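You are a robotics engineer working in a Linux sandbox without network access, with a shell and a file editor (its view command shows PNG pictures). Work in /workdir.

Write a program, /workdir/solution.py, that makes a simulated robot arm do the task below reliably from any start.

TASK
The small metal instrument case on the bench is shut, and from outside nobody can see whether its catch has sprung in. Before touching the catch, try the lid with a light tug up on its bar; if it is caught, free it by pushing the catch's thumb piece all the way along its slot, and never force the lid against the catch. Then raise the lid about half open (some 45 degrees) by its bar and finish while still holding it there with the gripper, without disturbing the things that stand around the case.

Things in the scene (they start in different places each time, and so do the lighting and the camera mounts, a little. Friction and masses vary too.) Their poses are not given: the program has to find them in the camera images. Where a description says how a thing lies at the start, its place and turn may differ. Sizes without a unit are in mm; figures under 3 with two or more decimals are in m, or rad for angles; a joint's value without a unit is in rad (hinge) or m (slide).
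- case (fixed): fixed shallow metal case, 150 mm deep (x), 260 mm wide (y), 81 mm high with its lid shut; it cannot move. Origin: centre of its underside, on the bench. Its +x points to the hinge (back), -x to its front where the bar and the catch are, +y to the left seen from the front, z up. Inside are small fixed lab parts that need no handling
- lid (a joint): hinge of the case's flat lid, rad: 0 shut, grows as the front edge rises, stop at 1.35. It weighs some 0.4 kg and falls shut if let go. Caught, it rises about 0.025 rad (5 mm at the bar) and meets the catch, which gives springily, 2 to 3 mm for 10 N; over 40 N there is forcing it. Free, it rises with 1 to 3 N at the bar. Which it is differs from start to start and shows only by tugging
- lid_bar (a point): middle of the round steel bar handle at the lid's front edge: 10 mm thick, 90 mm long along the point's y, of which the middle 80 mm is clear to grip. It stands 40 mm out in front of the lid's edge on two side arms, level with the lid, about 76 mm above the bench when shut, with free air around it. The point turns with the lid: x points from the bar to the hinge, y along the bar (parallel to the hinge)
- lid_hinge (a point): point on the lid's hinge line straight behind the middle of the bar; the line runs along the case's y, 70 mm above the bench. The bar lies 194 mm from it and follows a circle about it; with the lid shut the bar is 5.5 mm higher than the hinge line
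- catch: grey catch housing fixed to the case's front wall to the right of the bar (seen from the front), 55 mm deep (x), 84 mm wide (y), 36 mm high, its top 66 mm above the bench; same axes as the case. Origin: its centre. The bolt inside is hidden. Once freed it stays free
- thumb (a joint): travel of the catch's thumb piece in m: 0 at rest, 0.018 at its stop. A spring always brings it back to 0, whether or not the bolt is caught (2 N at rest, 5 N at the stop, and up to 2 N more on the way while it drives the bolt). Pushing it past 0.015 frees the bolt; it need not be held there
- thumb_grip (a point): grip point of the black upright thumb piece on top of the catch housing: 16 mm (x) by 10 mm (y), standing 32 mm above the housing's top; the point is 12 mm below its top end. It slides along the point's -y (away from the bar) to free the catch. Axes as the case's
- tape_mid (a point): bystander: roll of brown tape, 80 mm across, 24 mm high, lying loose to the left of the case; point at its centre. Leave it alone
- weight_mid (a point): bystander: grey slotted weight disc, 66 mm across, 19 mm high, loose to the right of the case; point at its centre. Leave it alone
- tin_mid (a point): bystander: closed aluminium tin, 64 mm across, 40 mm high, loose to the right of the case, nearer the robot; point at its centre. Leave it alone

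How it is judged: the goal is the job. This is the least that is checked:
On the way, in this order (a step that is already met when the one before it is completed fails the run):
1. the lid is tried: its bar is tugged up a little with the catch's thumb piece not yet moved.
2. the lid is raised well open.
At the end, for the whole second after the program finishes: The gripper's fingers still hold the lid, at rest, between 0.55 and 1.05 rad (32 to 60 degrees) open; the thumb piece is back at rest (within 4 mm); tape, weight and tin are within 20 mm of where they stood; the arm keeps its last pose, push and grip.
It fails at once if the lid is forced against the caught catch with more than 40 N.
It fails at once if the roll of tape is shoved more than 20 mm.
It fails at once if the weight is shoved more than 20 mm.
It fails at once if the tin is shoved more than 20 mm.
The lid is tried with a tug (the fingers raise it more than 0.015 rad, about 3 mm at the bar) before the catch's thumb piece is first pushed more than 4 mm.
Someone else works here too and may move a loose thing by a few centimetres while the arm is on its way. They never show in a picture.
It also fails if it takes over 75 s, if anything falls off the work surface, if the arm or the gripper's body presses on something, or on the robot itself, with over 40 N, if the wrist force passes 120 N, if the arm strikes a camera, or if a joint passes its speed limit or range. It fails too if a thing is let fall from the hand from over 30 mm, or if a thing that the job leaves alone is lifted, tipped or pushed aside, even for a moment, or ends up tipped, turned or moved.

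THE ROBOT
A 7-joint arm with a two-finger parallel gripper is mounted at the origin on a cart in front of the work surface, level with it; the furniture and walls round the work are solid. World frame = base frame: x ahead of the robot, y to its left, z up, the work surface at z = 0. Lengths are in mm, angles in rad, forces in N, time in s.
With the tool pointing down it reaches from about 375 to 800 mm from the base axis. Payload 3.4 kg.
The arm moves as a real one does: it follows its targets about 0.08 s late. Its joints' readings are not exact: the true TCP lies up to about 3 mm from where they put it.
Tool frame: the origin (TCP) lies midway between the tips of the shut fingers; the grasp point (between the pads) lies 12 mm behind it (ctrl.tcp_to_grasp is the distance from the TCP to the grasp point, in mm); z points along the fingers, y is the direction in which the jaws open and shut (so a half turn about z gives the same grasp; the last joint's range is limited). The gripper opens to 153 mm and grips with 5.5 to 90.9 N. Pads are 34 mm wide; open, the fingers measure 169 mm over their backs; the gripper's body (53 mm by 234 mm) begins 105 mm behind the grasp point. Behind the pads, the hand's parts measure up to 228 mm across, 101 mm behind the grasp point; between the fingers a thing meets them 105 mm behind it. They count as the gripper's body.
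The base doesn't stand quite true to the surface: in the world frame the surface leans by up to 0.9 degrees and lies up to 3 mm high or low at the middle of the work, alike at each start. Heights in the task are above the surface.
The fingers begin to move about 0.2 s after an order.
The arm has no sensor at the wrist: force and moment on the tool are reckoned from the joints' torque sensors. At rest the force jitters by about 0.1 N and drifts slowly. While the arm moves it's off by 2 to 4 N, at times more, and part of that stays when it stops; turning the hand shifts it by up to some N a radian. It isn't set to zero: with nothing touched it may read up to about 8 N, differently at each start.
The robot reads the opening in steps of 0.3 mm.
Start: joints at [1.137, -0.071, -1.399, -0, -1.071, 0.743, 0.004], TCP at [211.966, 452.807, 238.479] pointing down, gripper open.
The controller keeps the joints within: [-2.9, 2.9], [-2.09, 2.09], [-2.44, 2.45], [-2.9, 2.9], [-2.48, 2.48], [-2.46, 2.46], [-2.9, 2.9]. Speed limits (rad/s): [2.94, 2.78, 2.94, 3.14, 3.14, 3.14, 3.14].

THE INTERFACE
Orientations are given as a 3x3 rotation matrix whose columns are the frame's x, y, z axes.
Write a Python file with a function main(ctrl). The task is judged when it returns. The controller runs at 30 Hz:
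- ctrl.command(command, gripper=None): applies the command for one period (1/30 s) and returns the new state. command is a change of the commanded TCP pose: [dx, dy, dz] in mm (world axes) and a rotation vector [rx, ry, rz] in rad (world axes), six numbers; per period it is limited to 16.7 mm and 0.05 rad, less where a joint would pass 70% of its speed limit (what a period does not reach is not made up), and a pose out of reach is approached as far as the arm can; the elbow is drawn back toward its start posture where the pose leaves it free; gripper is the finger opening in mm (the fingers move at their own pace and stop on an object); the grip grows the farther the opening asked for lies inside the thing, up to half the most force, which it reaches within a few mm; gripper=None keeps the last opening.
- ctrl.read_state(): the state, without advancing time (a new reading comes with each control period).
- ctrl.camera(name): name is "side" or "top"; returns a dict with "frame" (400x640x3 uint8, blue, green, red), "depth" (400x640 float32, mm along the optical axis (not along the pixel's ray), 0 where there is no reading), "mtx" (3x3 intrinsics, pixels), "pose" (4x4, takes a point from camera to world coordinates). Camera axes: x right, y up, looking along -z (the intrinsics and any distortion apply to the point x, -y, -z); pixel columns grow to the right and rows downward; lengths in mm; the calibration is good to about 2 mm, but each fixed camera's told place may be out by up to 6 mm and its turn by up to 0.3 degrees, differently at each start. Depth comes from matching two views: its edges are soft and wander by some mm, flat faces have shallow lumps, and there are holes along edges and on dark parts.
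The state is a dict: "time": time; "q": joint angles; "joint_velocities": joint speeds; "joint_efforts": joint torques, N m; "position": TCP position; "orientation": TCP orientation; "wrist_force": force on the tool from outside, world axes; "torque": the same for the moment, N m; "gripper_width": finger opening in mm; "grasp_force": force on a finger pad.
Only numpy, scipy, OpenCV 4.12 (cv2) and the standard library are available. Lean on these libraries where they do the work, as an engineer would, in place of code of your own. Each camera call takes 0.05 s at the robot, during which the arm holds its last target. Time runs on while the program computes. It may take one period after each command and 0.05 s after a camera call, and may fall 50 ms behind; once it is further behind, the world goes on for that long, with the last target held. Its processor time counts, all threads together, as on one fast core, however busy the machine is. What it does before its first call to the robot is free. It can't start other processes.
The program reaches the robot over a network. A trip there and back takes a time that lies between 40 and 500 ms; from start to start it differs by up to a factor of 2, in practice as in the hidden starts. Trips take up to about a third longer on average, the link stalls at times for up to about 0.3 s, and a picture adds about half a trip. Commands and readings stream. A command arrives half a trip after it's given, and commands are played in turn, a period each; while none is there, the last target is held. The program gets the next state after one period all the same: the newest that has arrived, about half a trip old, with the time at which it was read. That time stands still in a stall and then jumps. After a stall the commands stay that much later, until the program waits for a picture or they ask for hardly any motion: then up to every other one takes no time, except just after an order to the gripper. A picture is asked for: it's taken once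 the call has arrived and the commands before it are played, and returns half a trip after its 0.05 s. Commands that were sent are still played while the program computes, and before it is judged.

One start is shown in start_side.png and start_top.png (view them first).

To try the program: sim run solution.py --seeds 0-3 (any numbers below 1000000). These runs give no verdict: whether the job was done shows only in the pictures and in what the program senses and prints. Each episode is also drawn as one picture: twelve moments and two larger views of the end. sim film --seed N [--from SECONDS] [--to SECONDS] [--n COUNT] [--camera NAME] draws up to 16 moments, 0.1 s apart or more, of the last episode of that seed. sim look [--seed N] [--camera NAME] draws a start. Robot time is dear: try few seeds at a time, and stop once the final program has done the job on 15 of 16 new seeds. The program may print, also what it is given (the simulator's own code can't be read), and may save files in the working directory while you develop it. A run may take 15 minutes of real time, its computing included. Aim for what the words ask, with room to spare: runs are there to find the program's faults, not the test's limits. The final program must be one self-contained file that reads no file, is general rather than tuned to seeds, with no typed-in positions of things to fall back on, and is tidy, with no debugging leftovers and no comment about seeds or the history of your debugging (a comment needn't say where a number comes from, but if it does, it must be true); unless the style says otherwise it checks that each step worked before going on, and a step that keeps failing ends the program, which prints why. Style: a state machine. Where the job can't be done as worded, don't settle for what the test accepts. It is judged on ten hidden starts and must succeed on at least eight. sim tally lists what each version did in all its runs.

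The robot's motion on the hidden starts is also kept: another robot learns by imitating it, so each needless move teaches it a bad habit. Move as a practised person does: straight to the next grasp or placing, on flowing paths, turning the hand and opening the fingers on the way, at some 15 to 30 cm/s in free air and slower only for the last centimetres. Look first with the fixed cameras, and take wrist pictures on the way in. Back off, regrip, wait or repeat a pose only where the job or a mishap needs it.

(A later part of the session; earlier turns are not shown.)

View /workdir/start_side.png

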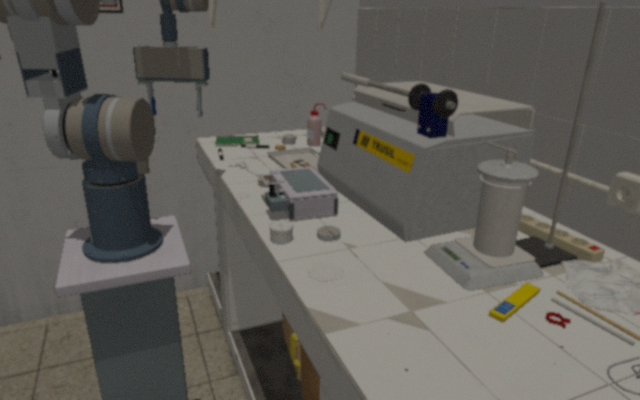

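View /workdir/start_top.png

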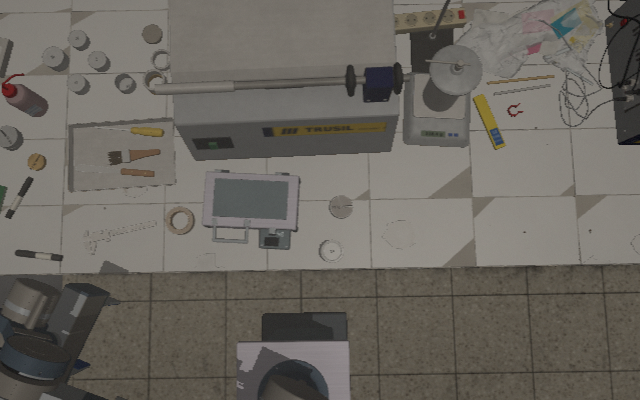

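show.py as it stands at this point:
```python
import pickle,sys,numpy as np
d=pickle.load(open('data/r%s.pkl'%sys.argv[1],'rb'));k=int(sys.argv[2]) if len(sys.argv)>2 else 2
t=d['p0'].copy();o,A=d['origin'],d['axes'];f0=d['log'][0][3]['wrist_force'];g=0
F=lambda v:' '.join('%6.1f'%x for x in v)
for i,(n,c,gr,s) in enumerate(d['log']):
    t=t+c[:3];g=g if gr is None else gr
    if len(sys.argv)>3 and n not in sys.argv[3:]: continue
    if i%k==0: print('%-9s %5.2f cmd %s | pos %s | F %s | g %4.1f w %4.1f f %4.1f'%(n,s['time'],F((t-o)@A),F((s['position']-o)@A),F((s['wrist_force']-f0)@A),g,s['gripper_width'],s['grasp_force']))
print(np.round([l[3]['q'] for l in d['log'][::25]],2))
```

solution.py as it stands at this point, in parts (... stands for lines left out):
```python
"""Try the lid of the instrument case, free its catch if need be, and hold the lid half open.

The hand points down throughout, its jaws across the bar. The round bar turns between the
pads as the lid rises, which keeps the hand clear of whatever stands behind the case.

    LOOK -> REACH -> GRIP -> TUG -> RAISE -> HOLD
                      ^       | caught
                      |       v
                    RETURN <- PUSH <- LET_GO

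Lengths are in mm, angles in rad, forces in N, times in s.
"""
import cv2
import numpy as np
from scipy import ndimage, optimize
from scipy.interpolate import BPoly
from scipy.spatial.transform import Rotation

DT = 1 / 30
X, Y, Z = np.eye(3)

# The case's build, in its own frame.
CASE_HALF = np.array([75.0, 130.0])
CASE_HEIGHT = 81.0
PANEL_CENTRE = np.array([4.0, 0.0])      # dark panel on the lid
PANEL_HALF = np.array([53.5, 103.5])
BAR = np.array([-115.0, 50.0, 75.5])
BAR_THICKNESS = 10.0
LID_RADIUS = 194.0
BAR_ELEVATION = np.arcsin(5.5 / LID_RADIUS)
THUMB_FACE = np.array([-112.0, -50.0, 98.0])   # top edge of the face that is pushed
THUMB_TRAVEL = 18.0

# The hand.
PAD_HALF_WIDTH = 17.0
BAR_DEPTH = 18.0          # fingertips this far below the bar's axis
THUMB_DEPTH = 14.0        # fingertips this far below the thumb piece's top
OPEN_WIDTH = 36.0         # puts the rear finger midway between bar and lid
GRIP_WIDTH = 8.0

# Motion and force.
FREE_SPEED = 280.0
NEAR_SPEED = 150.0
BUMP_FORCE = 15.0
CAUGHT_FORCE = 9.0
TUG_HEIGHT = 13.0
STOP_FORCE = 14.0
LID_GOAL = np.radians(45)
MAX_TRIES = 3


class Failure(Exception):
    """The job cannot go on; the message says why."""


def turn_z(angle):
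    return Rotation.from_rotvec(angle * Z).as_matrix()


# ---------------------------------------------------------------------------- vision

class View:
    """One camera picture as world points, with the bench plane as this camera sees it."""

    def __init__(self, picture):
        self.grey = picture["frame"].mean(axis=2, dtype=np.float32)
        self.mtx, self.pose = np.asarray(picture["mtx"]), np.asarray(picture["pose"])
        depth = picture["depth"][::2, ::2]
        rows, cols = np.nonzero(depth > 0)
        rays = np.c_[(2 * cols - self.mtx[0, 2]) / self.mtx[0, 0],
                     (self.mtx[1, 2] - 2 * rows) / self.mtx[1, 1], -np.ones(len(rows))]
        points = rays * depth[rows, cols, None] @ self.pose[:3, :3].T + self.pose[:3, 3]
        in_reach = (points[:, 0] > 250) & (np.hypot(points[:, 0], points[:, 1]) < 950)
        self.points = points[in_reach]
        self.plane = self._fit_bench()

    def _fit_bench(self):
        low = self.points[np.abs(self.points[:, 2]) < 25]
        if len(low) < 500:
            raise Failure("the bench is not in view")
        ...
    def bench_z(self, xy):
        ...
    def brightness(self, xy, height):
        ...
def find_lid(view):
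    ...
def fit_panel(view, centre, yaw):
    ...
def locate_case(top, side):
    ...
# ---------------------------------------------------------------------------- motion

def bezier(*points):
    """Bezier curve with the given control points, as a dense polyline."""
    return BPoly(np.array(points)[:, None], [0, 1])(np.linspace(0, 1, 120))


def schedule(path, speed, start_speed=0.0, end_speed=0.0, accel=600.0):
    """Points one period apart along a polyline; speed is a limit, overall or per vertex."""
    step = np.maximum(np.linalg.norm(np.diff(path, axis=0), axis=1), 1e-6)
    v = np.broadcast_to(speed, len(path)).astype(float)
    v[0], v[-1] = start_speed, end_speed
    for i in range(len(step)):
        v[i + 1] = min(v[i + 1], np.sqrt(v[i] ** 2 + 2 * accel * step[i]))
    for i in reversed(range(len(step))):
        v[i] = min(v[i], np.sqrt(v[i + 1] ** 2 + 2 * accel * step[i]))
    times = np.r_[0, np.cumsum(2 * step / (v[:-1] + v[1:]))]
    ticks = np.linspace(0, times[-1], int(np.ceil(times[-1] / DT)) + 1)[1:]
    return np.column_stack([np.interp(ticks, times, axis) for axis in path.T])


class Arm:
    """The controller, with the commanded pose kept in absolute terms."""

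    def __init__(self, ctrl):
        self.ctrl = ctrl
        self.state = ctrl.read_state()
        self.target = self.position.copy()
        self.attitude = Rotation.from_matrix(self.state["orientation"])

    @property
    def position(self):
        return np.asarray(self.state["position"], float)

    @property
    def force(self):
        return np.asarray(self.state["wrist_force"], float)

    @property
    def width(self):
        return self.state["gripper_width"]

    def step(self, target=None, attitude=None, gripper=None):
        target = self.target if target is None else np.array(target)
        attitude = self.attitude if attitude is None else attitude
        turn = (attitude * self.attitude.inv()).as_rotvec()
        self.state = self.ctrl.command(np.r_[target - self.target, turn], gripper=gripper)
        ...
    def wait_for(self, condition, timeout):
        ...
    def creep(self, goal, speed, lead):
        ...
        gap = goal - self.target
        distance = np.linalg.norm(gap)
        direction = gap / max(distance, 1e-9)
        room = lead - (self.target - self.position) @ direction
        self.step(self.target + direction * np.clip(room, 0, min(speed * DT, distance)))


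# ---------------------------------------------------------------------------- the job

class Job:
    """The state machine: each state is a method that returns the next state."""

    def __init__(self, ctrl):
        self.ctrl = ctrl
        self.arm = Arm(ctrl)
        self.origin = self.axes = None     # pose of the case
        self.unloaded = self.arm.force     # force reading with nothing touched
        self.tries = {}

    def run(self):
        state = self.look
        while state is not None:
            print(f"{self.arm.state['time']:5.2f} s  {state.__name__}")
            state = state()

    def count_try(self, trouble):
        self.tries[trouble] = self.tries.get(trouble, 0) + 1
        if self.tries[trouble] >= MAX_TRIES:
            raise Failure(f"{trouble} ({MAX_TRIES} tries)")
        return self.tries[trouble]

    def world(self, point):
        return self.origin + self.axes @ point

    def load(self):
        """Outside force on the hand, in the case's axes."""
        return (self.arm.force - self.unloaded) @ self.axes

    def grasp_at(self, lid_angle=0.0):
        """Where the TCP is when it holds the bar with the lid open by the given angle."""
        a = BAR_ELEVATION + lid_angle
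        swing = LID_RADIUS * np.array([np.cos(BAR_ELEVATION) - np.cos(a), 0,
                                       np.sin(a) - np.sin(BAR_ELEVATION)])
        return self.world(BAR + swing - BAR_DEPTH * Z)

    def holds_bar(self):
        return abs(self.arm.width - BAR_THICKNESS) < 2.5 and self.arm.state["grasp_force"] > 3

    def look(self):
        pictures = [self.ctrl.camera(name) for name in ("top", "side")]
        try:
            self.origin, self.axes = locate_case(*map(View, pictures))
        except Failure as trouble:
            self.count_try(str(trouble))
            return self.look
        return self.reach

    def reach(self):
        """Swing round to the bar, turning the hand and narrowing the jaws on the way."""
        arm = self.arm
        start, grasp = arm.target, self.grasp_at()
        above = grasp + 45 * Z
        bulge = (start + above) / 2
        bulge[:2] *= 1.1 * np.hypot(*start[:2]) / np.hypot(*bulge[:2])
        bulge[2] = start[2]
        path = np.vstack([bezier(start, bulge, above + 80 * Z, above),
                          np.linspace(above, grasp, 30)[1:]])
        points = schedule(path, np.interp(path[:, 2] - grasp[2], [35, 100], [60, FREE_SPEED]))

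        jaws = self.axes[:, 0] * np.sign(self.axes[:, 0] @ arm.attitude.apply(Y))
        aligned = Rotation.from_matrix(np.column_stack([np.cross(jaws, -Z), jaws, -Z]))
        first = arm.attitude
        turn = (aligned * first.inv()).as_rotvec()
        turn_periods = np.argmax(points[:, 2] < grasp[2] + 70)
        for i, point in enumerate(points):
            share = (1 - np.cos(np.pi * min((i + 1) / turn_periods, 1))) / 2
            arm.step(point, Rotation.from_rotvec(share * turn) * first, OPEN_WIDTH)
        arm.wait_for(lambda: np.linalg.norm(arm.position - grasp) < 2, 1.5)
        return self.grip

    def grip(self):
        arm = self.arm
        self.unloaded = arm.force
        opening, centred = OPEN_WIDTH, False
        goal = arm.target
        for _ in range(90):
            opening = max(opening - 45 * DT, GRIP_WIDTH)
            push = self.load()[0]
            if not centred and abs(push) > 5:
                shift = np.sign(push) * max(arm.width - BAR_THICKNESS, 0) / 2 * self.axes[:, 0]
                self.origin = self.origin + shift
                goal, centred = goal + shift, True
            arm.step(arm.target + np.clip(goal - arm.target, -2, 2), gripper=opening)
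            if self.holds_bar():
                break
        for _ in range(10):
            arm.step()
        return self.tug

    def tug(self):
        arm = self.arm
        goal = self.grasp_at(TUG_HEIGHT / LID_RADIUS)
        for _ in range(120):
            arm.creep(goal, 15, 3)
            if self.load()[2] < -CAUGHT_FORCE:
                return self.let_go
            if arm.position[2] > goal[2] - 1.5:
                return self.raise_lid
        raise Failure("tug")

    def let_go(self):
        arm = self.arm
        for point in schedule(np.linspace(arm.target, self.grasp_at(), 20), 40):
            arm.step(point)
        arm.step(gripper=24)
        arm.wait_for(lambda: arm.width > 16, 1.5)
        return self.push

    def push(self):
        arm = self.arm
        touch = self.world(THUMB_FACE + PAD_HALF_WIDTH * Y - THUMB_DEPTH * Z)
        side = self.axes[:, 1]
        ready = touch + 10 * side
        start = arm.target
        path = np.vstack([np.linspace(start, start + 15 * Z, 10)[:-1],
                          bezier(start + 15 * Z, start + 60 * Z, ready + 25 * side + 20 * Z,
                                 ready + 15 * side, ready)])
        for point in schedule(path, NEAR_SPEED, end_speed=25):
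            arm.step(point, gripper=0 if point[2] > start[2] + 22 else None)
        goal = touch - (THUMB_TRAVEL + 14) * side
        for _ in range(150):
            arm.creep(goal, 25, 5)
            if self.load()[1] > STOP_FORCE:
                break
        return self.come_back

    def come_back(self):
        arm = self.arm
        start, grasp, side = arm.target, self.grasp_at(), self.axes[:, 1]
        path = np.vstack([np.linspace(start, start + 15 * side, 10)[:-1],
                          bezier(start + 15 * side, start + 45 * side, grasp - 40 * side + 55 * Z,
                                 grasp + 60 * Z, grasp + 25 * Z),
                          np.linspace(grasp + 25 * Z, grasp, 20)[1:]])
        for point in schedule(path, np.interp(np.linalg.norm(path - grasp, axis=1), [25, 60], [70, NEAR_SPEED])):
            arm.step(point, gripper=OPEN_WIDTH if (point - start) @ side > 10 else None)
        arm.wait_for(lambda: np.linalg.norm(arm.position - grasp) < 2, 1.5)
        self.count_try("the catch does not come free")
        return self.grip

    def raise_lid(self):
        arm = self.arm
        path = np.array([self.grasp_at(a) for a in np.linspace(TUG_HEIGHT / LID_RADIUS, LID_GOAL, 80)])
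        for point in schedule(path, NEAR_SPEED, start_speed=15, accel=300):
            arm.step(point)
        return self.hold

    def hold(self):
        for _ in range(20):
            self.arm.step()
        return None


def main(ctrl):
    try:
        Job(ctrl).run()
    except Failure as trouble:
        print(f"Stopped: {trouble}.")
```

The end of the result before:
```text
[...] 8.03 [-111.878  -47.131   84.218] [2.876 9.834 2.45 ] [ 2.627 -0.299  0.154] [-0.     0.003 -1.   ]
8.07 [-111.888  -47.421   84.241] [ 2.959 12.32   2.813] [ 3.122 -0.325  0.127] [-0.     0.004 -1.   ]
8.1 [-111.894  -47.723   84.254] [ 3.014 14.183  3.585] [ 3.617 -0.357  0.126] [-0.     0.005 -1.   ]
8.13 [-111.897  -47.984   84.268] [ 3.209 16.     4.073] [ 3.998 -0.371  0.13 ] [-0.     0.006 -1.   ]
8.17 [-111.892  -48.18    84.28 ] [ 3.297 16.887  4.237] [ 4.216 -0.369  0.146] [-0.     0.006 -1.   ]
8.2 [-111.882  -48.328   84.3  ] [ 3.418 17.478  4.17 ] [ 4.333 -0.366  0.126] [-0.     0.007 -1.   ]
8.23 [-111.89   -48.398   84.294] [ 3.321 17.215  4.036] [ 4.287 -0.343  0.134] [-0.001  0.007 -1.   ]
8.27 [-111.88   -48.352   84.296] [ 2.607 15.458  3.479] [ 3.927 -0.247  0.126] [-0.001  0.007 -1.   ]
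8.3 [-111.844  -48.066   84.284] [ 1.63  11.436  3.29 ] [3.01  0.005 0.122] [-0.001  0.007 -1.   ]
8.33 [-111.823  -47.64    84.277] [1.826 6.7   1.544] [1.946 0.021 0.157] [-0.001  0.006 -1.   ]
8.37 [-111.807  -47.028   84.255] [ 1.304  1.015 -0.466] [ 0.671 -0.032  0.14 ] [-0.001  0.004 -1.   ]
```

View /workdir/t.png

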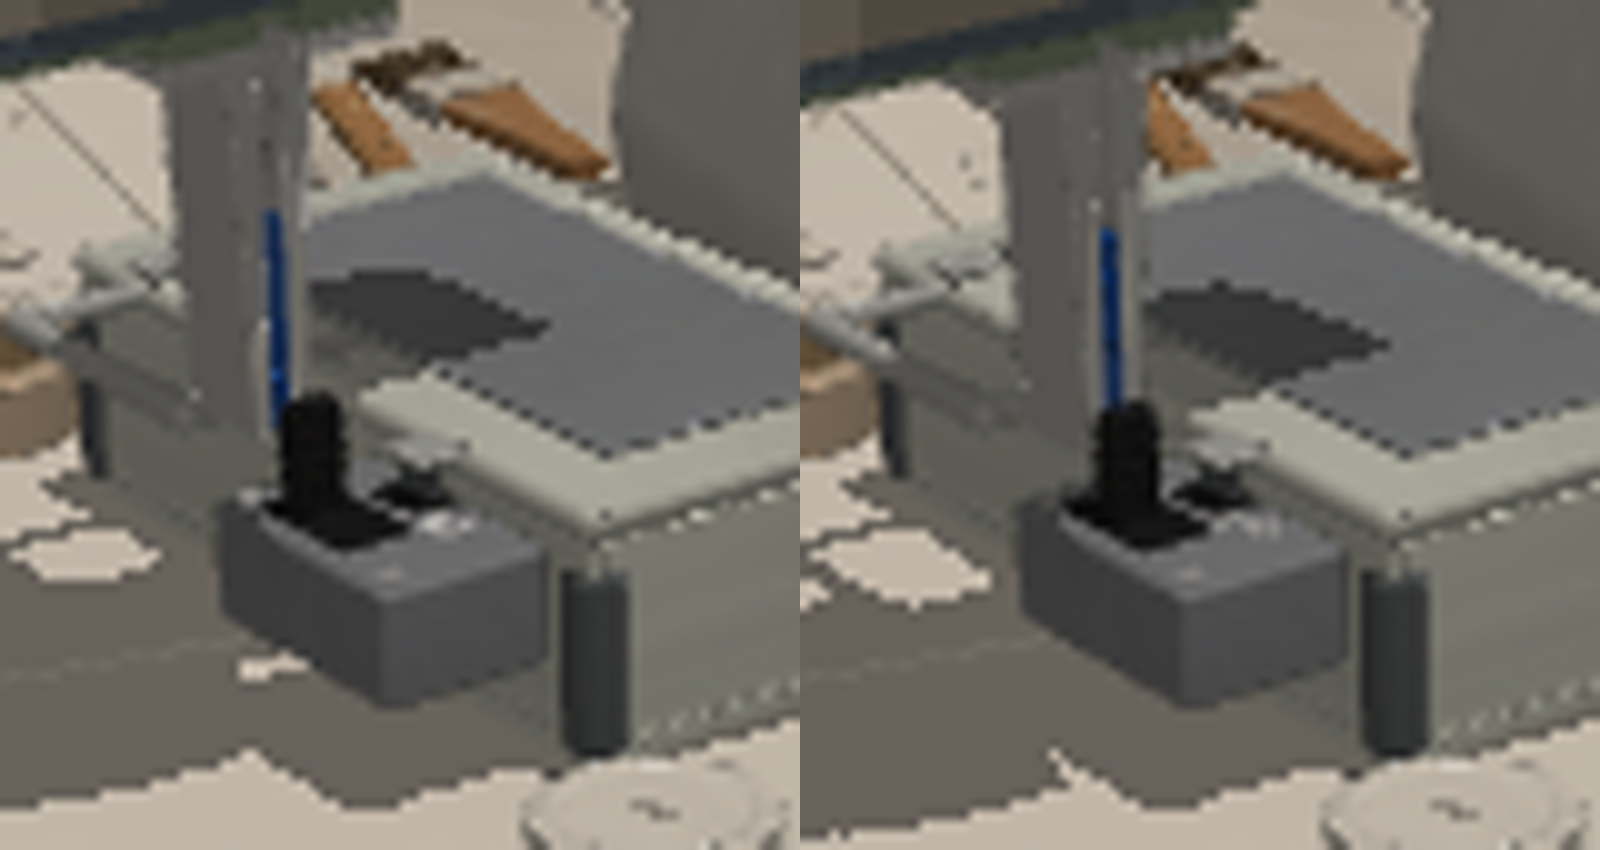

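```bash
cd /workdir; cat > exp.txt <<'E'

def reach2(self):
    return self.probe
def probe(self):
    arm=self.arm; side=self.axes[:,1]
    touch = self.world(THUMB_FACE + PAD_HALF_WIDTH * Y - THUMB_DEPTH * Z)
    self.unloaded=arm.force
    s=arm.target
    for p in schedule(bezier(s,s+70*Z,touch+30*side+30*Z,touch+8*side),120): arm.step(p,gripper=0 if p[2]>s[2]+30 else None)
    for _ in range(150):
        arm.creep(touch-34*side,15,12)
        if self.load()[1]>32: break
    for _ in range(20): arm.step()
    for _ in range(50): arm.creep(touch+5*side,20,12)
    return None
Job.grip=probe
E
cat solution.py exp.txt wrap.txt > dev.py; cp data/r345056.pkl data/old1.pk; cp data/r345290.pkl data/old0.pk; sim run dev.py --seeds 0-1; for k in 345056 345290; do python3 show.py $k 3 probe | tail -n +14; done
```

```text
seed 0: ran (11.47 s)
  peaks (forces smoothed over 0.04 s; joint_speed as a share of its limit): {'wrist_N': 39.49, 'joint_speed': 0.22}
  printed:
     0.00 s  look
     0.00 s  reach
     3.75 s  probe
    key 345290
seed 1: ran (11.01 s)
  peaks (forces smoothed over 0.04 s; joint_speed as a share of its limit): {'wrist_N': 34.48, 'joint_speed': 0.36}
  printed:
     0.00 s  look
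     0.00 s  reach
     3.20 s  probe
    key 345056
seed 0 drawn, picture: /workdir/pics/film_8_0.png
seed 1 drawn, picture: /workdir/pics/film_8_1.png
2 run
probe      4.60 cmd -112.0  -28.0   84.0 | pos -113.6  -25.4   82.4 | F    1.2    2.4   -1.4 | g  0.0 w  0.3 f  0.0
probe      4.70 cmd -112.0  -29.5   84.0 | pos -112.4  -26.5   83.4 | F    0.7    2.5   -1.1 | g  0.0 w  0.3 f  0.0
probe      4.80 cmd -112.0  -31.0   84.0 | pos -111.6  -28.1   84.3 | F    1.6    3.0   -0.8 | g  0.0 w  0.3 f  0.0
probe      4.90 cmd -112.0  -32.5   84.0 | pos -111.3  -29.9   84.7 | F    1.3    2.6   -0.2 | g  0.0 w  0.3 f  0.0
probe      5.00 cmd -112.0  -34.0   84.0 | pos -111.3  -31.6   84.7 | F    1.1    2.1   -0.5 | g  0.0 w  0.3 f  0.0
probe      5.10 cmd -112.0  -35.5   84.0 | pos -111.5  -33.2   84.4 | F    1.7    2.8   -0.5 | g  0.0 w  0.3 f  0.0
probe      5.20 cmd -112.0  -37.0   84.0 | pos -111.7  -34.7   84.3 | F    1.9    2.9    0.1 | g  0.0 w  0.3 f  0.0
probe      5.30 cmd -112.0  -38.5   84.0 | pos -111.8  -36.2   84.2 | F    1.9    3.0    0.3 | g  0.0 w  0.3 f  0.0
probe      5.40 cmd -112.0  -40.0   84.0 | pos -111.8  -37.7   84.2 | F    1.9    2.8    0.7 | g  0.0 w  0.3 f  0.0
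probe      5.50 cmd -112.0  -41.5   84.0 | pos -111.8  -39.2   84.2 | F    1.7    2.7    0.6 | g  0.0 w  0.3 f  0.0
probe      5.60 cmd -112.0  -43.0   84.0 | pos -111.9  -40.6   84.2 | F    1.7    5.4    0.7 | g  0.0 w  0.3 f  1.0
probe      5.70 cmd -112.0  -44.5   84.0 | pos -111.9  -42.1   84.2 | F    1.8    5.2    0.8 | g  0.0 w  0.3 f  1.2
probe      5.80 cmd -112.0  -46.0   84.0 | pos -111.9  -43.6   84.2 | F    1.9    5.2    0.9 | g  0.0 w  0.3 f  1.3
probe      5.90 cmd -112.0  -47.5   84.0 | pos -111.9  -45.1   84.2 | F    1.8    6.1    0.9 | g  0.0 w  0.3 f  1.6
probe      6.00 cmd -112.0  -49.0   84.0 | pos -111.9  -46.4   84.2 | F    1.2    9.1    1.8 | g  0.0 w  0.3 f  3.2
probe      6.10 cmd -112.0  -50.5   84.0 | pos -111.9  -46.9   84.2 | F    1.9   12.7    2.6 | g  0.0 w  0.3 f  4.8
probe      6.20 cmd -112.0  -52.0   84.0 | pos -111.9  -47.5   84.2 | F    1.8   16.5    3.5 | g  0.0 w  0.3 f  6.6
probe      6.30 cmd -112.0  -53.5   84.0 | pos -111.9  -48.0   84.3 | F    1.7   19.2    4.1 | g  0.0 w  0.3 f  7.9
probe      6.40 cmd -112.0  -55.0   84.0 | pos -112.0  -48.8   84.3 | F    1.6   22.4    5.2 | g  0.0 w  0.3 f  9.6
probe      6.50 cmd -112.0  -56.5   84.0 | pos -112.0  -49.4   84.3 | F    2.1   25.6    5.8 | g  0.0 w  0.3 f 11.3
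probe      6.60 cmd -112.0  -58.0   84.0 | pos -112.0  -50.1   84.3 | F    2.8   29.0    6.6 | g  0.0 w  0.3 f 12.9
probe      6.70 cmd -112.0  -59.5   84.0 | pos -112.0  -50.7   84.4 | F    2.6   31.4    7.6 | g  0.0 w  0.3 f 13.7
probe      6.80 cmd -112.0  -61.0   84.0 | pos -112.0  -55.3   84.3 | F    3.1    7.2   -1.1 | g  0.0 w  0.3 f  2.5
probe      6.90 cmd -112.0  -62.5   84.0 | pos -112.0  -58.4   84.2 | F    2.2   16.6    5.3 | g  0.0 w  0.3 f  6.3
probe      7.00 cmd -112.0  -64.0   84.0 | pos -112.0  -58.5   84.2 | F    3.3   21.0    4.6 | g  0.0 w  0.3 f  8.6
probe      7.10 cmd -112.0  -65.5   84.0 | pos -112.0  -58.7   84.3 | F    3.6   25.6    5.7 | g  0.0 w  0.3 f 11.1
probe      7.20 cmd -112.0  -67.0   84.0 | pos -112.0  -58.8   84.3 | F    3.9   30.5    7.2 | g  0.0 w  0.3 f 13.6
probe      7.30 cmd -112.0  -67.0   84.0 | pos -112.1  -59.0   84.3 | F    4.1   35.6    8.3 | g  0.0 w  0.3 f 16.1
probe      7.40 cmd -112.0  -67.0   84.0 | pos -112.1  -59.0   84.4 | F    4.3   36.7    8.8 | g  0.0 w  0.3 f 16.8
probe      7.50 cmd -112.0  -67.0   84.0 | pos -112.1  -59.0   84.4 | F    4.0   36.9    9.0 | g  0.0 w  0.3 f 16.8
probe      7.60 cmd -112.0  -67.0   84.0 | pos -112.1  -59.0   84.4 | F    4.1   36.8    9.0 | g  0.0 w  0.3 f 16.8
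probe      7.70 cmd -112.0  -67.0   84.0 | pos -112.1  -59.0   84.4 | F    4.1   36.6    8.9 | g  0.0 w  0.3 f 16.8
probe      7.80 cmd -112.0  -67.0   84.0 | pos -112.1  -59.0   84.4 | F    3.9   36.7    9.2 | g  0.0 w  0.3 f 16.8
probe      7.90 cmd -112.0  -67.0   84.0 | pos -112.1  -59.0   84.4 | F    4.0   36.7    8.9 | g  0.0 w  0.3 f 16.8
probe      8.00 cmd -112.0  -66.3   84.0 | pos -112.1  -59.0   84.4 | F    4.0   36.9    9.1 | g  0.0 w  0.3 f 16.8
probe      8.10 cmd -112.0  -64.3   84.0 | pos -112.1  -59.0   84.4 | F    3.9   36.5    9.0 | g  0.0 w  0.3 f 16.7
probe      8.20 cmd -112.0  -62.3   84.0 | pos -112.0  -58.8   84.4 | F    4.0   28.3    6.1 | g  0.0 w  0.3 f 12.5
probe      8.30 cmd -112.0  -60.3   84.0 | pos -112.0  -58.5   84.3 | F    3.2   21.1    4.7 | g  0.0 w  0.3 f  9.0
probe      8.40 cmd -112.0  -58.3   84.0 | pos -112.0  -58.3   84.3 | F    2.7   14.3    3.0 | g  0.0 w  0.3 f  5.6
probe      8.50 cmd -112.0  -56.3   84.0 | pos -111.9  -58.2   84.2 | F    2.3    7.7    1.3 | g  0.0 w  0.3 f  2.3
probe      8.60 cmd -112.0  -54.3   84.0 | pos -111.9  -57.1   84.2 | F    1.5    7.5    1.8 | g  0.0 w  0.3 f  2.2
probe      8.70 cmd -112.0  -52.3   84.0 | pos -111.9  -55.3   84.2 | F    1.2    6.7    1.7 | g  0.0 w  0.3 f  2.1
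probe      8.80 cmd -112.0  -50.3   84.0 | pos -111.9  -53.3   84.2 | F    1.4    6.6    1.5 | g  0.0 w  0.3 f  1.9
probe      8.90 cmd -112.0  -48.3   84.0 | pos -111.9  -51.3   84.2 | F    1.3    6.1    2.1 | g  0.0 w  0.3 f  1.8
probe      9.00 cmd -112.0  -46.3   84.0 | pos -111.9  -49.3   84.2 | F    1.3    5.8    1.6 | g  0.0 w  0.3 f  1.6
probe      9.10 cmd -112.0  -44.3   84.0 | pos -111.9  -47.4   84.2 | F    1.3    5.1    1.3 | g  0.0 w  0.3 f  1.5
probe      9.20 cmd -112.0  -42.3   84.0 | pos -111.9  -45.4   84.2 | F    1.5    4.5    1.7 | g  0.0 w  0.3 f  1.3
probe      9.30 cmd -112.0  -40.3   84.0 | pos -111.9  -43.4   84.2 | F    1.5    4.7    1.8 | g  0.0 w  0.3 f  1.2
probe      9.40 cmd -112.0  -38.3   84.0 | pos -111.9  -41.4   84.2 | F    1.3    4.4    1.6 | g  0.0 w  0.3 f  1.0
probe      9.50 cmd -112.0  -36.3   84.0 | pos -111.8  -39.5   84.2 | F    2.0    1.9    0.6 | g  0.0 w  0.3 f  0.0
probe      9.60 cmd -112.0  -34.3   84.0 | pos -111.8  -37.9   84.2 | F    2.1    2.2    0.9 | g  0.0 w  0.3 f  0.0
[[ 1.14 -0.07 -1.4   0.   -1.07  0.74  0.  ]
 [ 0.87 -0.09 -1.43  0.   -1.08  0.72 -0.5 ]
 [ 0.4  -0.18 -1.62  0.   -1.1   0.6  -1.38]
 [ 0.25 -0.16 -1.79  0.   -1.04  0.47 -1.57]
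 [ 0.25 -0.16 -1.79  0.   -1.04  0.47 -1.58]
 [ 0.09 -0.14 -1.76  0.   -1.03  0.48 -1.73]
 [ 0.06 -0.13 -1.76  0.   -1.03  0.48 -1.76]
 [ 0.04 -0.12 -1.75  0.   -1.02  0.49 -1.78]
 [ 0.01 -0.11 -1.75  0.   -1.02  0.49 -1.81]
 [ 0.   -0.11 -1.74  0.01 -1.02  0.5  -1.82]
 [ 0.02 -0.12 -1.75  0.   -1.02  0.49 -1.8 ]
 [ 0.06 -0.13 -1.76  0.   -1.03  0.49 -1.77]]
probe      5.12 cmd -112.0  -27.5   84.0 | pos -114.0  -25.6   82.3 | F   -2.2   -0.1   -1.1 | g  0.0 w  0.3 f  0.0
probe      5.22 cmd -112.0  -29.0   84.0 | pos -113.0  -26.1   82.9 | F   -2.2   -0.2   -0.3 | g  0.0 w  0.3 f  0.0
probe      5.32 cmd -112.0  -30.5   84.0 | pos -112.1  -27.3   83.9 | F   -2.0   -0.0   -0.9 | g  0.0 w  0.3 f  0.0
probe      5.42 cmd -112.0  -32.0   84.0 | pos -111.8  -28.9   84.3 | F   -2.1    0.2   -0.9 | g  0.0 w  0.3 f  0.0
probe      5.52 cmd -112.0  -33.5   84.0 | pos -111.6  -30.6   84.4 | F   -1.9   -0.2   -0.8 | g  0.0 w  0.3 f  0.0
probe      5.62 cmd -112.0  -35.0   84.0 | pos -111.5  -32.3   84.5 | F   -2.2    0.1   -0.6 | g  0.0 w  0.3 f  0.0
probe      5.71 cmd -112.0  -36.5   84.0 | pos -111.5  -33.7   84.6 | F   -1.5   -0.1   -0.9 | g  0.0 w  0.3 f  0.0
probe      5.82 cmd -112.0  -38.0   84.0 | pos -111.6  -35.4   84.4 | F   -1.7    0.5   -0.9 | g  0.0 w  0.3 f  0.0
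probe      5.91 cmd -112.0  -39.5   84.0 | pos -111.8  -36.8   84.3 | F   -1.6    0.4   -0.9 | g  0.0 w  0.3 f  0.0
probe      6.02 cmd -112.0  -41.0   84.0 | pos -111.8  -38.4   84.2 | F   -1.8    2.8   -0.5 | g  0.0 w  0.3 f  1.0
probe      6.12 cmd -112.0  -42.5   84.0 | pos -111.8  -39.8   84.2 | F   -1.6    3.0   -1.4 | g  0.0 w  0.3 f  1.1
probe      6.22 cmd -112.0  -44.0   84.0 | pos -111.8  -41.3   84.2 | F   -1.5    3.0   -0.9 | g  0.0 w  0.3 f  1.2
probe      6.32 cmd -112.0  -45.5   84.0 | pos -111.8  -42.8   84.2 | F   -1.6    3.5   -0.9 | g  0.0 w  0.3 f  1.4
probe      6.42 cmd -112.0  -47.0   84.0 | pos -111.8  -44.3   84.2 | F   -1.7    3.7   -0.6 | g  0.0 w  0.3 f  1.5
probe      6.52 cmd -112.0  -48.5   84.0 | pos -111.8  -45.8   84.2 | F   -1.5    3.9   -0.7 | g  0.0 w  0.3 f  1.6
probe      6.62 cmd -112.0  -50.0   84.0 | pos -111.8  -47.3   84.2 | F   -1.6    4.5   -0.8 | g  0.0 w  0.3 f  1.7
probe      6.72 cmd -112.0  -51.5   84.0 | pos -111.8  -48.8   84.2 | F   -1.5    4.7   -1.5 | g  0.0 w  0.3 f  1.8
probe      6.82 cmd -112.0  -53.0   84.0 | pos -111.8  -50.3   84.2 | F   -1.5    5.1   -2.3 | g  0.0 w  0.3 f  1.9
probe      6.92 cmd -112.0  -54.5   84.0 | pos -111.8  -51.8   84.2 | F   -1.5    5.4   -2.5 | g  0.0 w  0.3 f  2.0
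probe      7.02 cmd -112.0  -56.0   84.0 | pos -111.8  -53.3   84.2 | F   -1.3    5.5   -3.3 | g  0.0 w  0.3 f  2.1
probe      7.12 cmd -112.0  -57.5   84.0 | pos -111.8  -54.7   84.2 | F   -1.1    6.3   -3.5 | g  0.0 w  0.3 f  2.4
probe      7.22 cmd -112.0  -59.0   84.0 | pos -111.8  -56.2   84.2 | F   -1.0    6.7   -4.1 | g  0.0 w  0.3 f  2.6
probe      7.32 cmd -112.0  -60.5   84.0 | pos -111.8  -56.5   84.2 | F   -0.7   13.2   -1.1 | g  0.0 w  0.3 f  5.9
probe      7.42 cmd -112.0  -62.0   84.0 | pos -111.8  -56.6   84.2 | F   -0.9   18.5    1.4 | g  0.0 w  0.3 f  8.6
probe      7.52 cmd -112.0  -63.5   84.0 | pos -111.8  -56.8   84.3 | F   -0.5   23.6    1.1 | g  0.0 w  0.3 f 11.1
probe      7.62 cmd -112.0  -65.0   84.0 | pos -111.8  -56.9   84.3 | F   -0.4   28.8    1.5 | g  0.0 w  0.3 f 13.6
probe      7.72 cmd -112.0  -66.5   84.0 | pos -111.8  -57.1   84.4 | F   -0.1   34.1    2.2 | g  0.0 w  0.3 f 16.1
probe      7.82 cmd -112.0  -66.5   84.0 | pos -111.9  -57.2   84.4 | F   -0.3   39.2    2.8 | g  0.0 w  0.3 f 18.6
probe      7.92 cmd -112.0  -66.5   84.0 | pos -111.9  -57.3   84.5 | F   -0.4   41.4    2.9 | g  0.0 w  0.3 f 19.7
probe      8.02 cmd -112.0  -66.5   84.0 | pos -111.9  -57.3   84.5 | F   -0.1   41.0    3.1 | g  0.0 w  0.3 f 19.7
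probe      8.12 cmd -112.0  -66.5   84.0 | pos -111.9  -57.3   84.5 | F   -0.3   41.2    2.9 | g  0.0 w  0.3 f 19.7
probe      8.22 cmd -112.0  -66.5   84.0 | pos -111.9  -57.3   84.5 | F   -0.3   41.0    2.9 | g  0.0 w  0.3 f 19.7
probe      8.32 cmd -112.0  -66.5   84.0 | pos -111.9  -57.3   84.5 | F   -0.2   41.4    2.7 | g  0.0 w  0.3 f 19.7
probe      8.42 cmd -112.0  -65.8   84.0 | pos -111.9  -57.3   84.5 | F   -0.1   41.2    2.6 | g  0.0 w  0.3 f 19.7
probe      8.52 cmd -112.0  -63.8   84.0 | pos -111.9  -57.3   84.5 | F   -0.3   41.0    2.4 | g  0.0 w  0.3 f 19.7
probe      8.62 cmd -112.0  -61.8   84.0 | pos -111.8  -57.0   84.4 | F   -0.1   32.5    0.4 | g  0.0 w  0.3 f 15.6
probe      8.72 cmd -112.0  -59.8   84.0 | pos -111.8  -56.8   84.4 | F    0.5   26.0   -3.6 | g  0.0 w  0.3 f 12.2
probe      8.82 cmd -112.0  -57.8   84.0 | pos -111.8  -56.6   84.4 | F    0.5   19.3   -3.7 | g  0.0 w  0.3 f  8.8
probe      8.92 cmd -112.0  -55.8   84.0 | pos -111.8  -56.4   84.3 | F    1.0   12.3   -4.2 | g  0.0 w  0.3 f  5.4
probe      9.02 cmd -112.0  -53.8   84.0 | pos -111.8  -56.2   84.2 | F    0.7    5.7   -3.8 | g  0.0 w  0.3 f  2.3
probe      9.12 cmd -112.0  -51.8   84.0 | pos -111.8  -55.0   84.2 | F    0.5    4.9   -2.9 | g  0.0 w  0.3 f  2.2
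probe      9.22 cmd -112.0  -49.8   84.0 | pos -111.8  -53.2   84.2 | F   -0.2    4.3   -1.2 | g  0.0 w  0.3 f  2.1
probe      9.32 cmd -112.0  -47.8   84.0 | pos -111.8  -51.2   84.2 | F   -0.3    4.2   -1.2 | g  0.0 w  0.3 f  1.9
probe      9.42 cmd -112.0  -45.8   84.0 | pos -111.8  -49.2   84.2 | F   -0.5    3.7   -1.4 | g  0.0 w  0.3 f  1.8
probe      9.45 cmd -112.0  -43.8   84.0 | pos -111.8  -48.5   84.2 | F   -0.6    3.6   -1.2 | g  0.0 w  0.3 f  1.7
probe      9.62 cmd -112.0  -41.8   84.0 | pos -111.8  -45.3   84.2 | F   -0.2    2.8   -1.3 | g  0.0 w  0.3 f  1.5
probe      9.71 cmd -112.0  -39.8   84.0 | pos -111.8  -43.8   84.2 | F   -0.2    2.0   -1.5 | g  0.0 w  0.3 f  1.4
probe      9.82 cmd -112.0  -37.8   84.0 | pos -111.8  -41.8   84.2 | F    0.1    1.7   -1.0 | g  0.0 w  0.3 f  1.2
probe      9.92 cmd -112.0  -35.8   84.0 | pos -111.8  -39.7   84.2 | F    0.1    1.1    0.1 | g  0.0 w  0.3 f  1.1
probe     10.02 cmd -112.0  -33.8   84.0 | pos -111.9  -37.8   84.2 | F   -1.5   -1.6   -0.0 | g  0.0 w  0.3 f  0.0
[[ 1.14 -0.07 -1.4   0.   -1.07  0.74  0.  ]
 [ 0.88 -0.12 -1.45  0.   -1.09  0.72 -0.29]
 [ 0.39 -0.18 -1.55  0.   -1.11  0.66 -0.86]
 [-0.05 -0.14 -1.67  0.   -1.06  0.55 -1.34]
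 [-0.07 -0.09 -1.77  0.   -1.    0.46 -1.37]
 [-0.12 -0.13 -1.71  0.   -1.04  0.52 -1.41]
 [-0.24 -0.12 -1.75  0.   -1.03  0.48 -1.54]
 [-0.27 -0.12 -1.76  0.   -1.03  0.48 -1.56]
 [-0.29 -0.12 -1.76  0.   -1.02  0.48 -1.59]
 [-0.32 -0.12 -1.76  0.01 -1.02  0.49 -1.62]
 [-0.32 -0.12 -1.75  0.01 -1.02  0.49 -1.61]
 [-0.28 -0.12 -1.76  0.   -1.02  0.49 -1.58]]
```

```bash
cd /workdir; python3 - <<'E'
s=open('solution.py').read()
a=s.index('# ---------------------------------------------------------------------------- vision')
b=s.index('# ---------------------------------------------------------------------------- the job')
head='''"""Try the lid of the instrument case, free its catch if need be, and hold the lid half open.

The hand points down throughout, its jaws across the bar. The round bar turns between the
pads as the lid rises, which keeps the hand clear of whatever stands behind the case.

    look -> reach -> lower -> grip -> tug -> raise_lid -> hold
                       ^               | caught
                       |               v
                  come_back <- push <- to_catch <- let_go

A missed or lost bar leads through regrip back to lower.
Lengths are in mm, angles in rad, forces in N, times in s.
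"""
from collections import Counter

import cv2
import numpy as np
from scipy import ndimage, optimize
from scipy.interpolate import BPoly
from scipy.spatial.transform import Rotation

DT = 1 / 30
X, Y, Z = np.eye(3)

# The case's build, in its own frame.
CASE_HALF = np.array([75.0, 130.0])
CASE_HEIGHT = 81.0
PANEL_CENTRE = np.array([4.0, 0.0])            # dark panel on the lid
PANEL_HALF = np.array([53.5, 103.5])
BAR = np.array([-115.0, 50.0, 75.5])
BAR_THICKNESS = 10.0
LID_RADIUS = 194.0
BAR_ELEVATION = np.arcsin(5.5 / LID_RADIUS)
THUMB_TOUCH = np.array([-112.0, -39.0, 84.0])  # TCP where the shut fingers meet the thumb piece
THUMB_TRAVEL = 18.0

# The grasp.
BAR_DEPTH = 18.0      # fingertips this far below the bar's axis
HOVER = 35.0          # the straight descent starts this far above the grasp
OPEN_WIDTH = 36.0     # puts the rear finger midway between bar and lid
GRIP_WIDTH = 8.0

# Speeds.
FREE_SPEED = 280.0
NEAR_SPEED = 160.0
LOWER_SPEED = 60.0
PUSH_SPEED = 30.0
TUG_SPEED = 15.0

# Forces.
PAD_TOUCH = 0.5       # pad force that shows contact
BUMP_FORCE = 15.0     # an unplanned contact
CAUGHT_FORCE = 6.0    # pull beyond the lid's own weight that shows the catch
TUG_LIMIT = 18.0
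STOP_FORCE = 9.0      # more than the thumb piece's spring gives
PUSH_LIMIT = 55.0     # the bolt can take some 30 N before it snaps back
RAISE_LIMIT = 35.0
YIELD_RATE = 0.4      # mm/s that the hand gives per N along the lid

LID_PLAY = 3.5        # rise of the bar that is safely short of the catch
FREE_RISE = 10.0      # rise of the bar that only a free lid gives without resisting
LID_GOAL = np.radians(45)
MAX_TRIES = 3


class Failure(Exception):
    """The job cannot go on; the message says why."""


def turn_z(angle):
    return Rotation.from_rotvec(angle * Z).as_matrix()


'''
mid=s[a:b].replace('''    @property
    def width(self):
        return self.state["gripper_width"]
''','''    @property
    def width(self):
        return self.state["gripper_width"]

    @property
    def pad_force(self):
        return self.state["grasp_force"]
''').replace('''def schedule(path''','''def line(start, end):
    return np.linspace(start, end, 30)


def join(*paths):
    """One polyline from several, each starting where the one before ends."""
    return np.vstack([paths[0]] + [path[1:] for path in paths[1:]])


def schedule(path''').replace('''    v = np.broadcast_to(speed, len(path)).astype(float)
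''','''    v = np.full(len(path), float(speed))
''').replace("along a polyline; speed is a limit, overall or per vertex.","along a polyline, within a speed and an acceleration.")
job='''# ---------------------------------------------------------------------------- the job

class Job:
    """The state machine: each state is a method that returns the next state."""

    def __init__(self, ctrl):
        self.ctrl = ctrl
        self.arm = Arm(ctrl)
        self.origin = self.axes = None     # pose of the case
        self.bar_felt = False              # whether a grip has confirmed that pose
        self.unloaded = self.arm.force     # force reading with nothing touched
        self.troubles = Counter()

    def run(self):
        state = self.look
        while state is not None:
            print(f"{self.arm.state['time']:5.2f} s  {state.__name__}")
            state = state()

    # ---- helpers

    def note(self, trouble):
        """Count a failed step and return the count; give up once it keeps failing."""
        self.troubles[trouble] += 1
        if self.troubles[trouble] >= MAX_TRIES:
            raise Failure(f"{trouble} ({MAX_TRIES} tries)")
        return self.troubles[trouble]

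    def world(self, point):
        return self.origin + self.axes @ point

    def load(self):
        """Outside force on the hand, in the case's axes."""
        return (self.arm.force - self.unloaded) @ self.axes

    def bumped(self):
        return np.linalg.norm(self.load()) > BUMP_FORCE

    def grasp_at(self, lid_angle=0.0):
        """Where the TCP is when it holds the bar with the lid open by the given angle."""
        a = BAR_ELEVATION + lid_angle
        swing = LID_RADIUS * np.array([np.cos(BAR_ELEVATION) - np.cos(a), 0,
                                       np.sin(a) - np.sin(BAR_ELEVATION)])
        return self.world(BAR + swing - BAR_DEPTH * Z)

    def holds_bar(self):
        return abs(self.arm.width - BAR_THICKNESS) < 2.5 and self.arm.pad_force > 10

    def release(self, width):
        self.arm.step(gripper=width)
        if not self.arm.wait_for(lambda: self.arm.width > BAR_THICKNESS + 3, 2.0):
            raise Failure("the fingers do not open")

    # ---- states

    def look(self):
        pictures = [self.ctrl.camera(name) for name in ("top", "side")]
        try:
            self.origin, self.axes = locate_case(*map(View, pictures))
        except Failure as trouble:
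            self.note(str(trouble))
            return self.look
        return self.reach

    def reach(self):
        """Swing round to above the bar, turning the hand and narrowing the jaws on the way."""
        arm = self.arm
        start, above = arm.target, self.grasp_at() + HOVER * Z
        bulge = (start + above) / 2        # keeps the swing outside the arm's inner reach
        bulge[:2] *= 1.1 * np.hypot(*start[:2]) / np.hypot(*bulge[:2])
        bulge[2] = start[2]
        points = schedule(bezier(start, bulge, above + 110 * Z, above + 50 * Z, above),
                          FREE_SPEED, end_speed=LOWER_SPEED)

        jaws = self.axes[:, 0] * np.copysign(1, self.axes[:, 0] @ arm.attitude.apply(Y))
        aligned = Rotation.from_matrix(np.column_stack([np.cross(jaws, -Z), jaws, -Z]))
        first = arm.attitude
        turn = (aligned * first.inv()).as_rotvec()
        for i, point in enumerate(points, 1):
            share = (1 - np.cos(np.pi * min(i / (0.85 * len(points)), 1))) / 2
            arm.step(point, Rotation.from_rotvec(share * turn) * first, OPEN_WIDTH)
            if np.linalg.norm(self.load()) > 2 * BUMP_FORCE:
                raise Failure("the hand met something on its way to the case")
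        return self.lower

    def lower(self):
        """Bring the fingers down on either side of the bar."""
        arm = self.arm
        self.unloaded = arm.force
        for point in schedule(line(arm.target, self.grasp_at()), LOWER_SPEED, LOWER_SPEED):
            arm.step(point)
            if self.bumped():
                return self.regrip
        return self.grip

    def grip(self):
        """Close on the bar. If one pad meets it early, the opening tells how far to shift."""
        arm = self.arm
        closing_speed = 110.0 if self.bar_felt else 50.0
        opening, touched = OPEN_WIDTH, False
        for _ in range(round(3.0 / DT)):
            opening = max(opening - closing_speed * DT, GRIP_WIDTH)
            arm.step(arm.target + np.clip(self.grasp_at() - arm.target, -2.5, 2.5), gripper=opening)
            if not touched and arm.pad_force > 3 * PAD_TOUCH:
                touched = True
                off_centre = np.copysign(max(arm.width - BAR_THICKNESS, 0) / 2, self.load()[0])
                self.origin = self.origin + off_centre * self.axes[:, 0]
            if self.holds_bar() and np.linalg.norm(arm.position - self.grasp_at()) < 2.5:
                self.bar_felt = True
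                return self.tug
            if arm.width < GRIP_WIDTH + 0.5 and arm.pad_force < PAD_TOUCH:
                break
            if not touched and self.bumped():
                break
        return self.regrip

    def regrip(self):
        """Let go and come back above the bar; if it was never felt, try to either side."""
        arm = self.arm
        tries = self.note("the bar could not be gripped")
        if not self.bar_felt:
            self.origin = self.origin + (10 if tries == 1 else -20) * self.axes[:, 0]
        if arm.width < BAR_THICKNESS + 3:
            self.release(OPEN_WIDTH)
        start, above = arm.target, self.grasp_at() + HOVER * Z
        for point in schedule(bezier(start, start + 70 * Z, above + 35 * Z, above),
                              NEAR_SPEED / 2, end_speed=LOWER_SPEED):
            arm.step(point, gripper=OPEN_WIDTH)
        return self.lower

    def tug(self):
        """Lift the bar a little. A caught lid pulls back harder once its play is used up."""
        arm = self.arm
        shut = arm.position[2]
        goal = self.grasp_at((FREE_RISE + 8) / LID_RADIUS)
        weight = 0.0
        for _ in range(round(5.0 / DT)):
            arm.creep(goal, TUG_SPEED, lead=4.0)
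            rise, pull = arm.position[2] - shut, -self.load()[2]
            if not self.holds_bar():
                return self.regrip
            if rise < LID_PLAY:
                weight = pull
                if pull > TUG_LIMIT:
                    raise Failure("the lid has no play, so it cannot be tried")
            elif pull > min(weight + CAUGHT_FORCE, TUG_LIMIT):
                self.note("the lid stays caught")
                return self.let_go
            elif rise > FREE_RISE:
                return self.raise_lid
        raise Failure("the hand does not rise with the bar")

    def let_go(self):
        """Set the lid down, which unloads the bolt, and open the fingers."""
        for point in schedule(line(self.arm.target, self.grasp_at()), LOWER_SPEED):
            self.arm.step(point)
        self.release(26.0)
        return self.to_catch

    def to_catch(self):
        """Hop over the bar's side arm to the thumb piece, shutting the fingers on the way."""
        arm = self.arm
        left = self.axes[:, 1]
        start, ready = arm.target, self.world(THUMB_TOUCH + 12 * Y)
        risen = start + 15 * Z
        path = join(line(start, risen),
                    bezier(risen, risen + 45 * Z, ready + 28 * left + 22 * Z, ready + 15 * left, ready))
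        above_bar = False
        for point in schedule(path, NEAR_SPEED, end_speed=PUSH_SPEED):
            above_bar = above_bar or point[2] > start[2] + BAR_DEPTH + BAR_THICKNESS
            arm.step(point, gripper=0.0 if above_bar else None)
            if self.bumped():
                raise Failure("the fingers met something on their way to the catch")
        return self.push

    def push(self):
        """Slide the thumb piece to its stop. The bolt resists as hard as the stop does, so
        the two are told apart by the travel since the first touch."""
        arm = self.arm
        right = -self.axes[:, 1]
        goal = self.world(THUMB_TOUCH) + (THUMB_TRAVEL + 25) * right
        rest, touched = arm.position, False
        for _ in range(round(6.0 / DT)):
            near_stop = touched and (arm.target - rest) @ right > THUMB_TRAVEL + 3
            arm.creep(goal, PUSH_SPEED / 4 if near_stop else PUSH_SPEED, lead=18.0)
            touched = touched or arm.pad_force > PAD_TOUCH or self.load()[1] > STOP_FORCE
            if not touched:
                rest = arm.position
            travel, force = (arm.position - rest) @ right, self.load()[1]
            if travel > THUMB_TRAVEL - 0.5 and force > STOP_FORCE:
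                return self.come_back
            if force > PUSH_LIMIT or np.allclose(arm.target, goal):
                break
        self.note("the thumb piece could not be pushed to its stop")
        return self.come_back

    def come_back(self):
        """Let the thumb piece return and hop back above the bar, opening the fingers."""
        arm = self.arm
        left = self.axes[:, 1]
        start, above = arm.target, self.grasp_at() + HOVER * Z
        eased = start + (THUMB_TRAVEL + 5) * left
        path = join(line(start, eased),
                    bezier(eased, eased + 25 * left, above - 30 * left + 25 * Z, above + 25 * Z, above))
        for point in schedule(path, NEAR_SPEED, end_speed=LOWER_SPEED):
            arm.step(point, gripper=OPEN_WIDTH if (point - eased) @ left > 0 else None)
        return self.lower

    def raise_lid(self):
        """Follow the bar's circle, giving way along the lid so that the hinge is not strained."""
        arm = self.arm
        begin = (arm.target - self.grasp_at())[2] / LID_RADIUS
        arc = np.array([self.grasp_at(a) for a in np.linspace(begin, LID_GOAL, 80)])
        hinge = self.grasp_at() + LID_RADIUS * self.axes @ [np.cos(BAR_ELEVATION), 0,
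                                                            -np.sin(BAR_ELEVATION)]
        give, last_time = 0.0, arm.state["time"]
        for point in schedule(arc, NEAR_SPEED, start_speed=TUG_SPEED, accel=300.0):
            inward = (hinge - point) / LID_RADIUS
            if arm.state["time"] > last_time:
                give += YIELD_RATE * DT * (arm.force - self.unloaded) @ inward
                last_time = arm.state["time"]
            arm.step(point + give * inward)
            if not self.holds_bar():
                return self.regrip
            if np.linalg.norm(self.load()) > RAISE_LIMIT:
                raise Failure("the lid resists being raised")
        return self.hold

    def hold(self):
        """Check that the arm has come to rest at the end of the arc with the bar in hand."""
        arm = self.arm

        def at_rest():
            return (np.linalg.norm(arm.position - arm.target) < 6
                    and np.abs(arm.state["joint_velocities"]).max() < 0.015)

        if not arm.wait_for(at_rest, 3.0):
            raise Failure("the arm does not come to rest with the lid open")
        if not self.holds_bar():
            return self.regrip
        print("The lid is held half open.")
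        return None


def main(ctrl):
    try:
        Job(ctrl).run()
    except Failure as trouble:
        print(f"Stopped: {trouble}.")
'''
open('solution.py','w').write(head+mid+job)
E
cat > summ.py <<'E'
import pickle,sys,numpy as np,itertools
for k in sys.argv[1:]:
    d=pickle.load(open('data/r%s.pkl'%k,'rb'));o,A=d['origin'],d['axes'];L=d['log']
    f0=[l for l in L if l[0]=='lower'][0][3]['wrist_force'];out=[]
    for n,g in itertools.groupby(L,lambda l:l[0]):
        g=[l[3] for l in g];F=np.array([(s['wrist_force']-f0)@A for s in g]);P=np.array([(s['position']-o)@A for s in g]);m=np.linalg.norm(F,axis=1).max()
        t='%s %.0f'%(n,m)
        if n=='push':
            i=np.argmax([s['grasp_force']>.5 for s in g]);t+='[c %.1f end %.1f]'%(P[i,1],P[i,1]-P[:,1].min())
        if n=='hold': t+='[%.0fdeg w%.1f f%.0f]'%(np.degrees(np.arctan2(P[-1,2]+18-70,79-P[-1,0]))-1.6,g[-1]['gripper_width'],g[-1]['grasp_force'])
        out.append(t)
    print(k,' '.join(out))
E
cat > go.sh <<'E'
cat solution.py $2 wrap.txt > dev.py; sim run dev.py --seeds $1 > out.txt; grep -E "^seed .*ran|peaks|Stop|held|key|rror|fail" out.txt; python3 summ.py $(grep key out.txt | awk '{print $2}')
E
bash go.sh 0-3; head -50 out.txt
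```

```text
seed 0: ran (8.24 s)
  peaks (forces smoothed over 0.04 s; joint_speed as a share of its limit): {'wrist_N': 11.64, 'joint_speed': 0.22}
    The lid is held half open.
    key 345290
seed 1: ran (16.27 s)
  peaks (forces smoothed over 0.04 s; joint_speed as a share of its limit): {'wrist_N': 31.31, 'joint_speed': 0.36}
    Stopped the arm does not come to rest with the lid open
    key 345056
seed 2: ran (8.41 s)
  peaks (forces smoothed over 0.04 s; joint_speed as a share of its limit): {'wrist_N': 7.41, 'joint_speed': 0.23}
    The lid is held half open.
    key 331394
seed 3: ran (7.77 s)
  peaks (forces smoothed over 0.04 s; joint_speed as a share of its limit): {'wrist_N': 10.32, 'joint_speed': 0.35}
    The lid is held half open.
    key 346633
345290 reach 3 lower 2 grip 4 tug 7 raise_lid 13 hold 6[45deg w8.7 f28]
345056 reach 4 lower 2 grip 2 tug 9 let_go 14 to_catch 3 push 32[c -40.2 end 18.5] come_back 19 lower 3 grip 4 tug 6 raise_lid 23 hold 23[42deg w9.4 f45]
331394 reach 4 lower 3 grip 4 tug 3 raise_lid 8 hold 9[45deg w9.4 f45]
346633 reach 3 lower 2 grip 11 tug 6 raise_lid 10 hold 8[44deg w9.4 f45]
seed 0: ran (8.24 s)
  peaks (forces smoothed over 0.04 s; joint_speed as a share of its limit): {'wrist_N': 11.64, 'joint_speed': 0.22}
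  printed:
     0.00 s  look
     0.00 s  reach
     2.92 s  lower
     3.58 s  grip
     4.45 s  tug
     5.32 s  raise_lid
     6.68 s  hold
    The lid is held half open.
    key 345290
seed 1: ran (16.27 s)
  peaks (forces smoothed over 0.04 s; joint_speed as a share of its limit): {'wrist_N': 31.31, 'joint_speed': 0.36}
  printed:
     0.00 s  look
     0.00 s  reach
     2.40 s  lower
     3.07 s  grip
     3.93 s  tug
     4.53 s  let_go
     5.13 s  to_catch
     6.10 s  push
     7.43 s  come_back
     8.43 s  lower
     9.10 s  grip
     9.70 s  tug
    10.53 s  raise_lid
    11.90 s  hold
    Stopped the arm does not come to rest with the lid open
    key 345056
seed 2: ran (8.41 s)
  peaks (forces smoothed over 0.04 s; joint_speed as a share of its limit): {'wrist_N': 7.41, 'joint_speed': 0.23}
  printed:
     0.00 s  look
     0.00 s  reach
     2.96 s  lower
     3.62 s  grip
     4.53 s  tug
     5.42 s  raise_lid
     6.79 s  hold
    The lid is held half open.
    key 331394
seed 3: ran (7.77 s)
  peaks (forces smoothed over 0.04 s; joint_speed as a share of its limit): {'wrist_N': 10.32, 'joint_speed': 0.35}
  printed:
     0.00 s  look
     0.00 s  reach
     2.33 s  lower
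     3.00 s  grip
```

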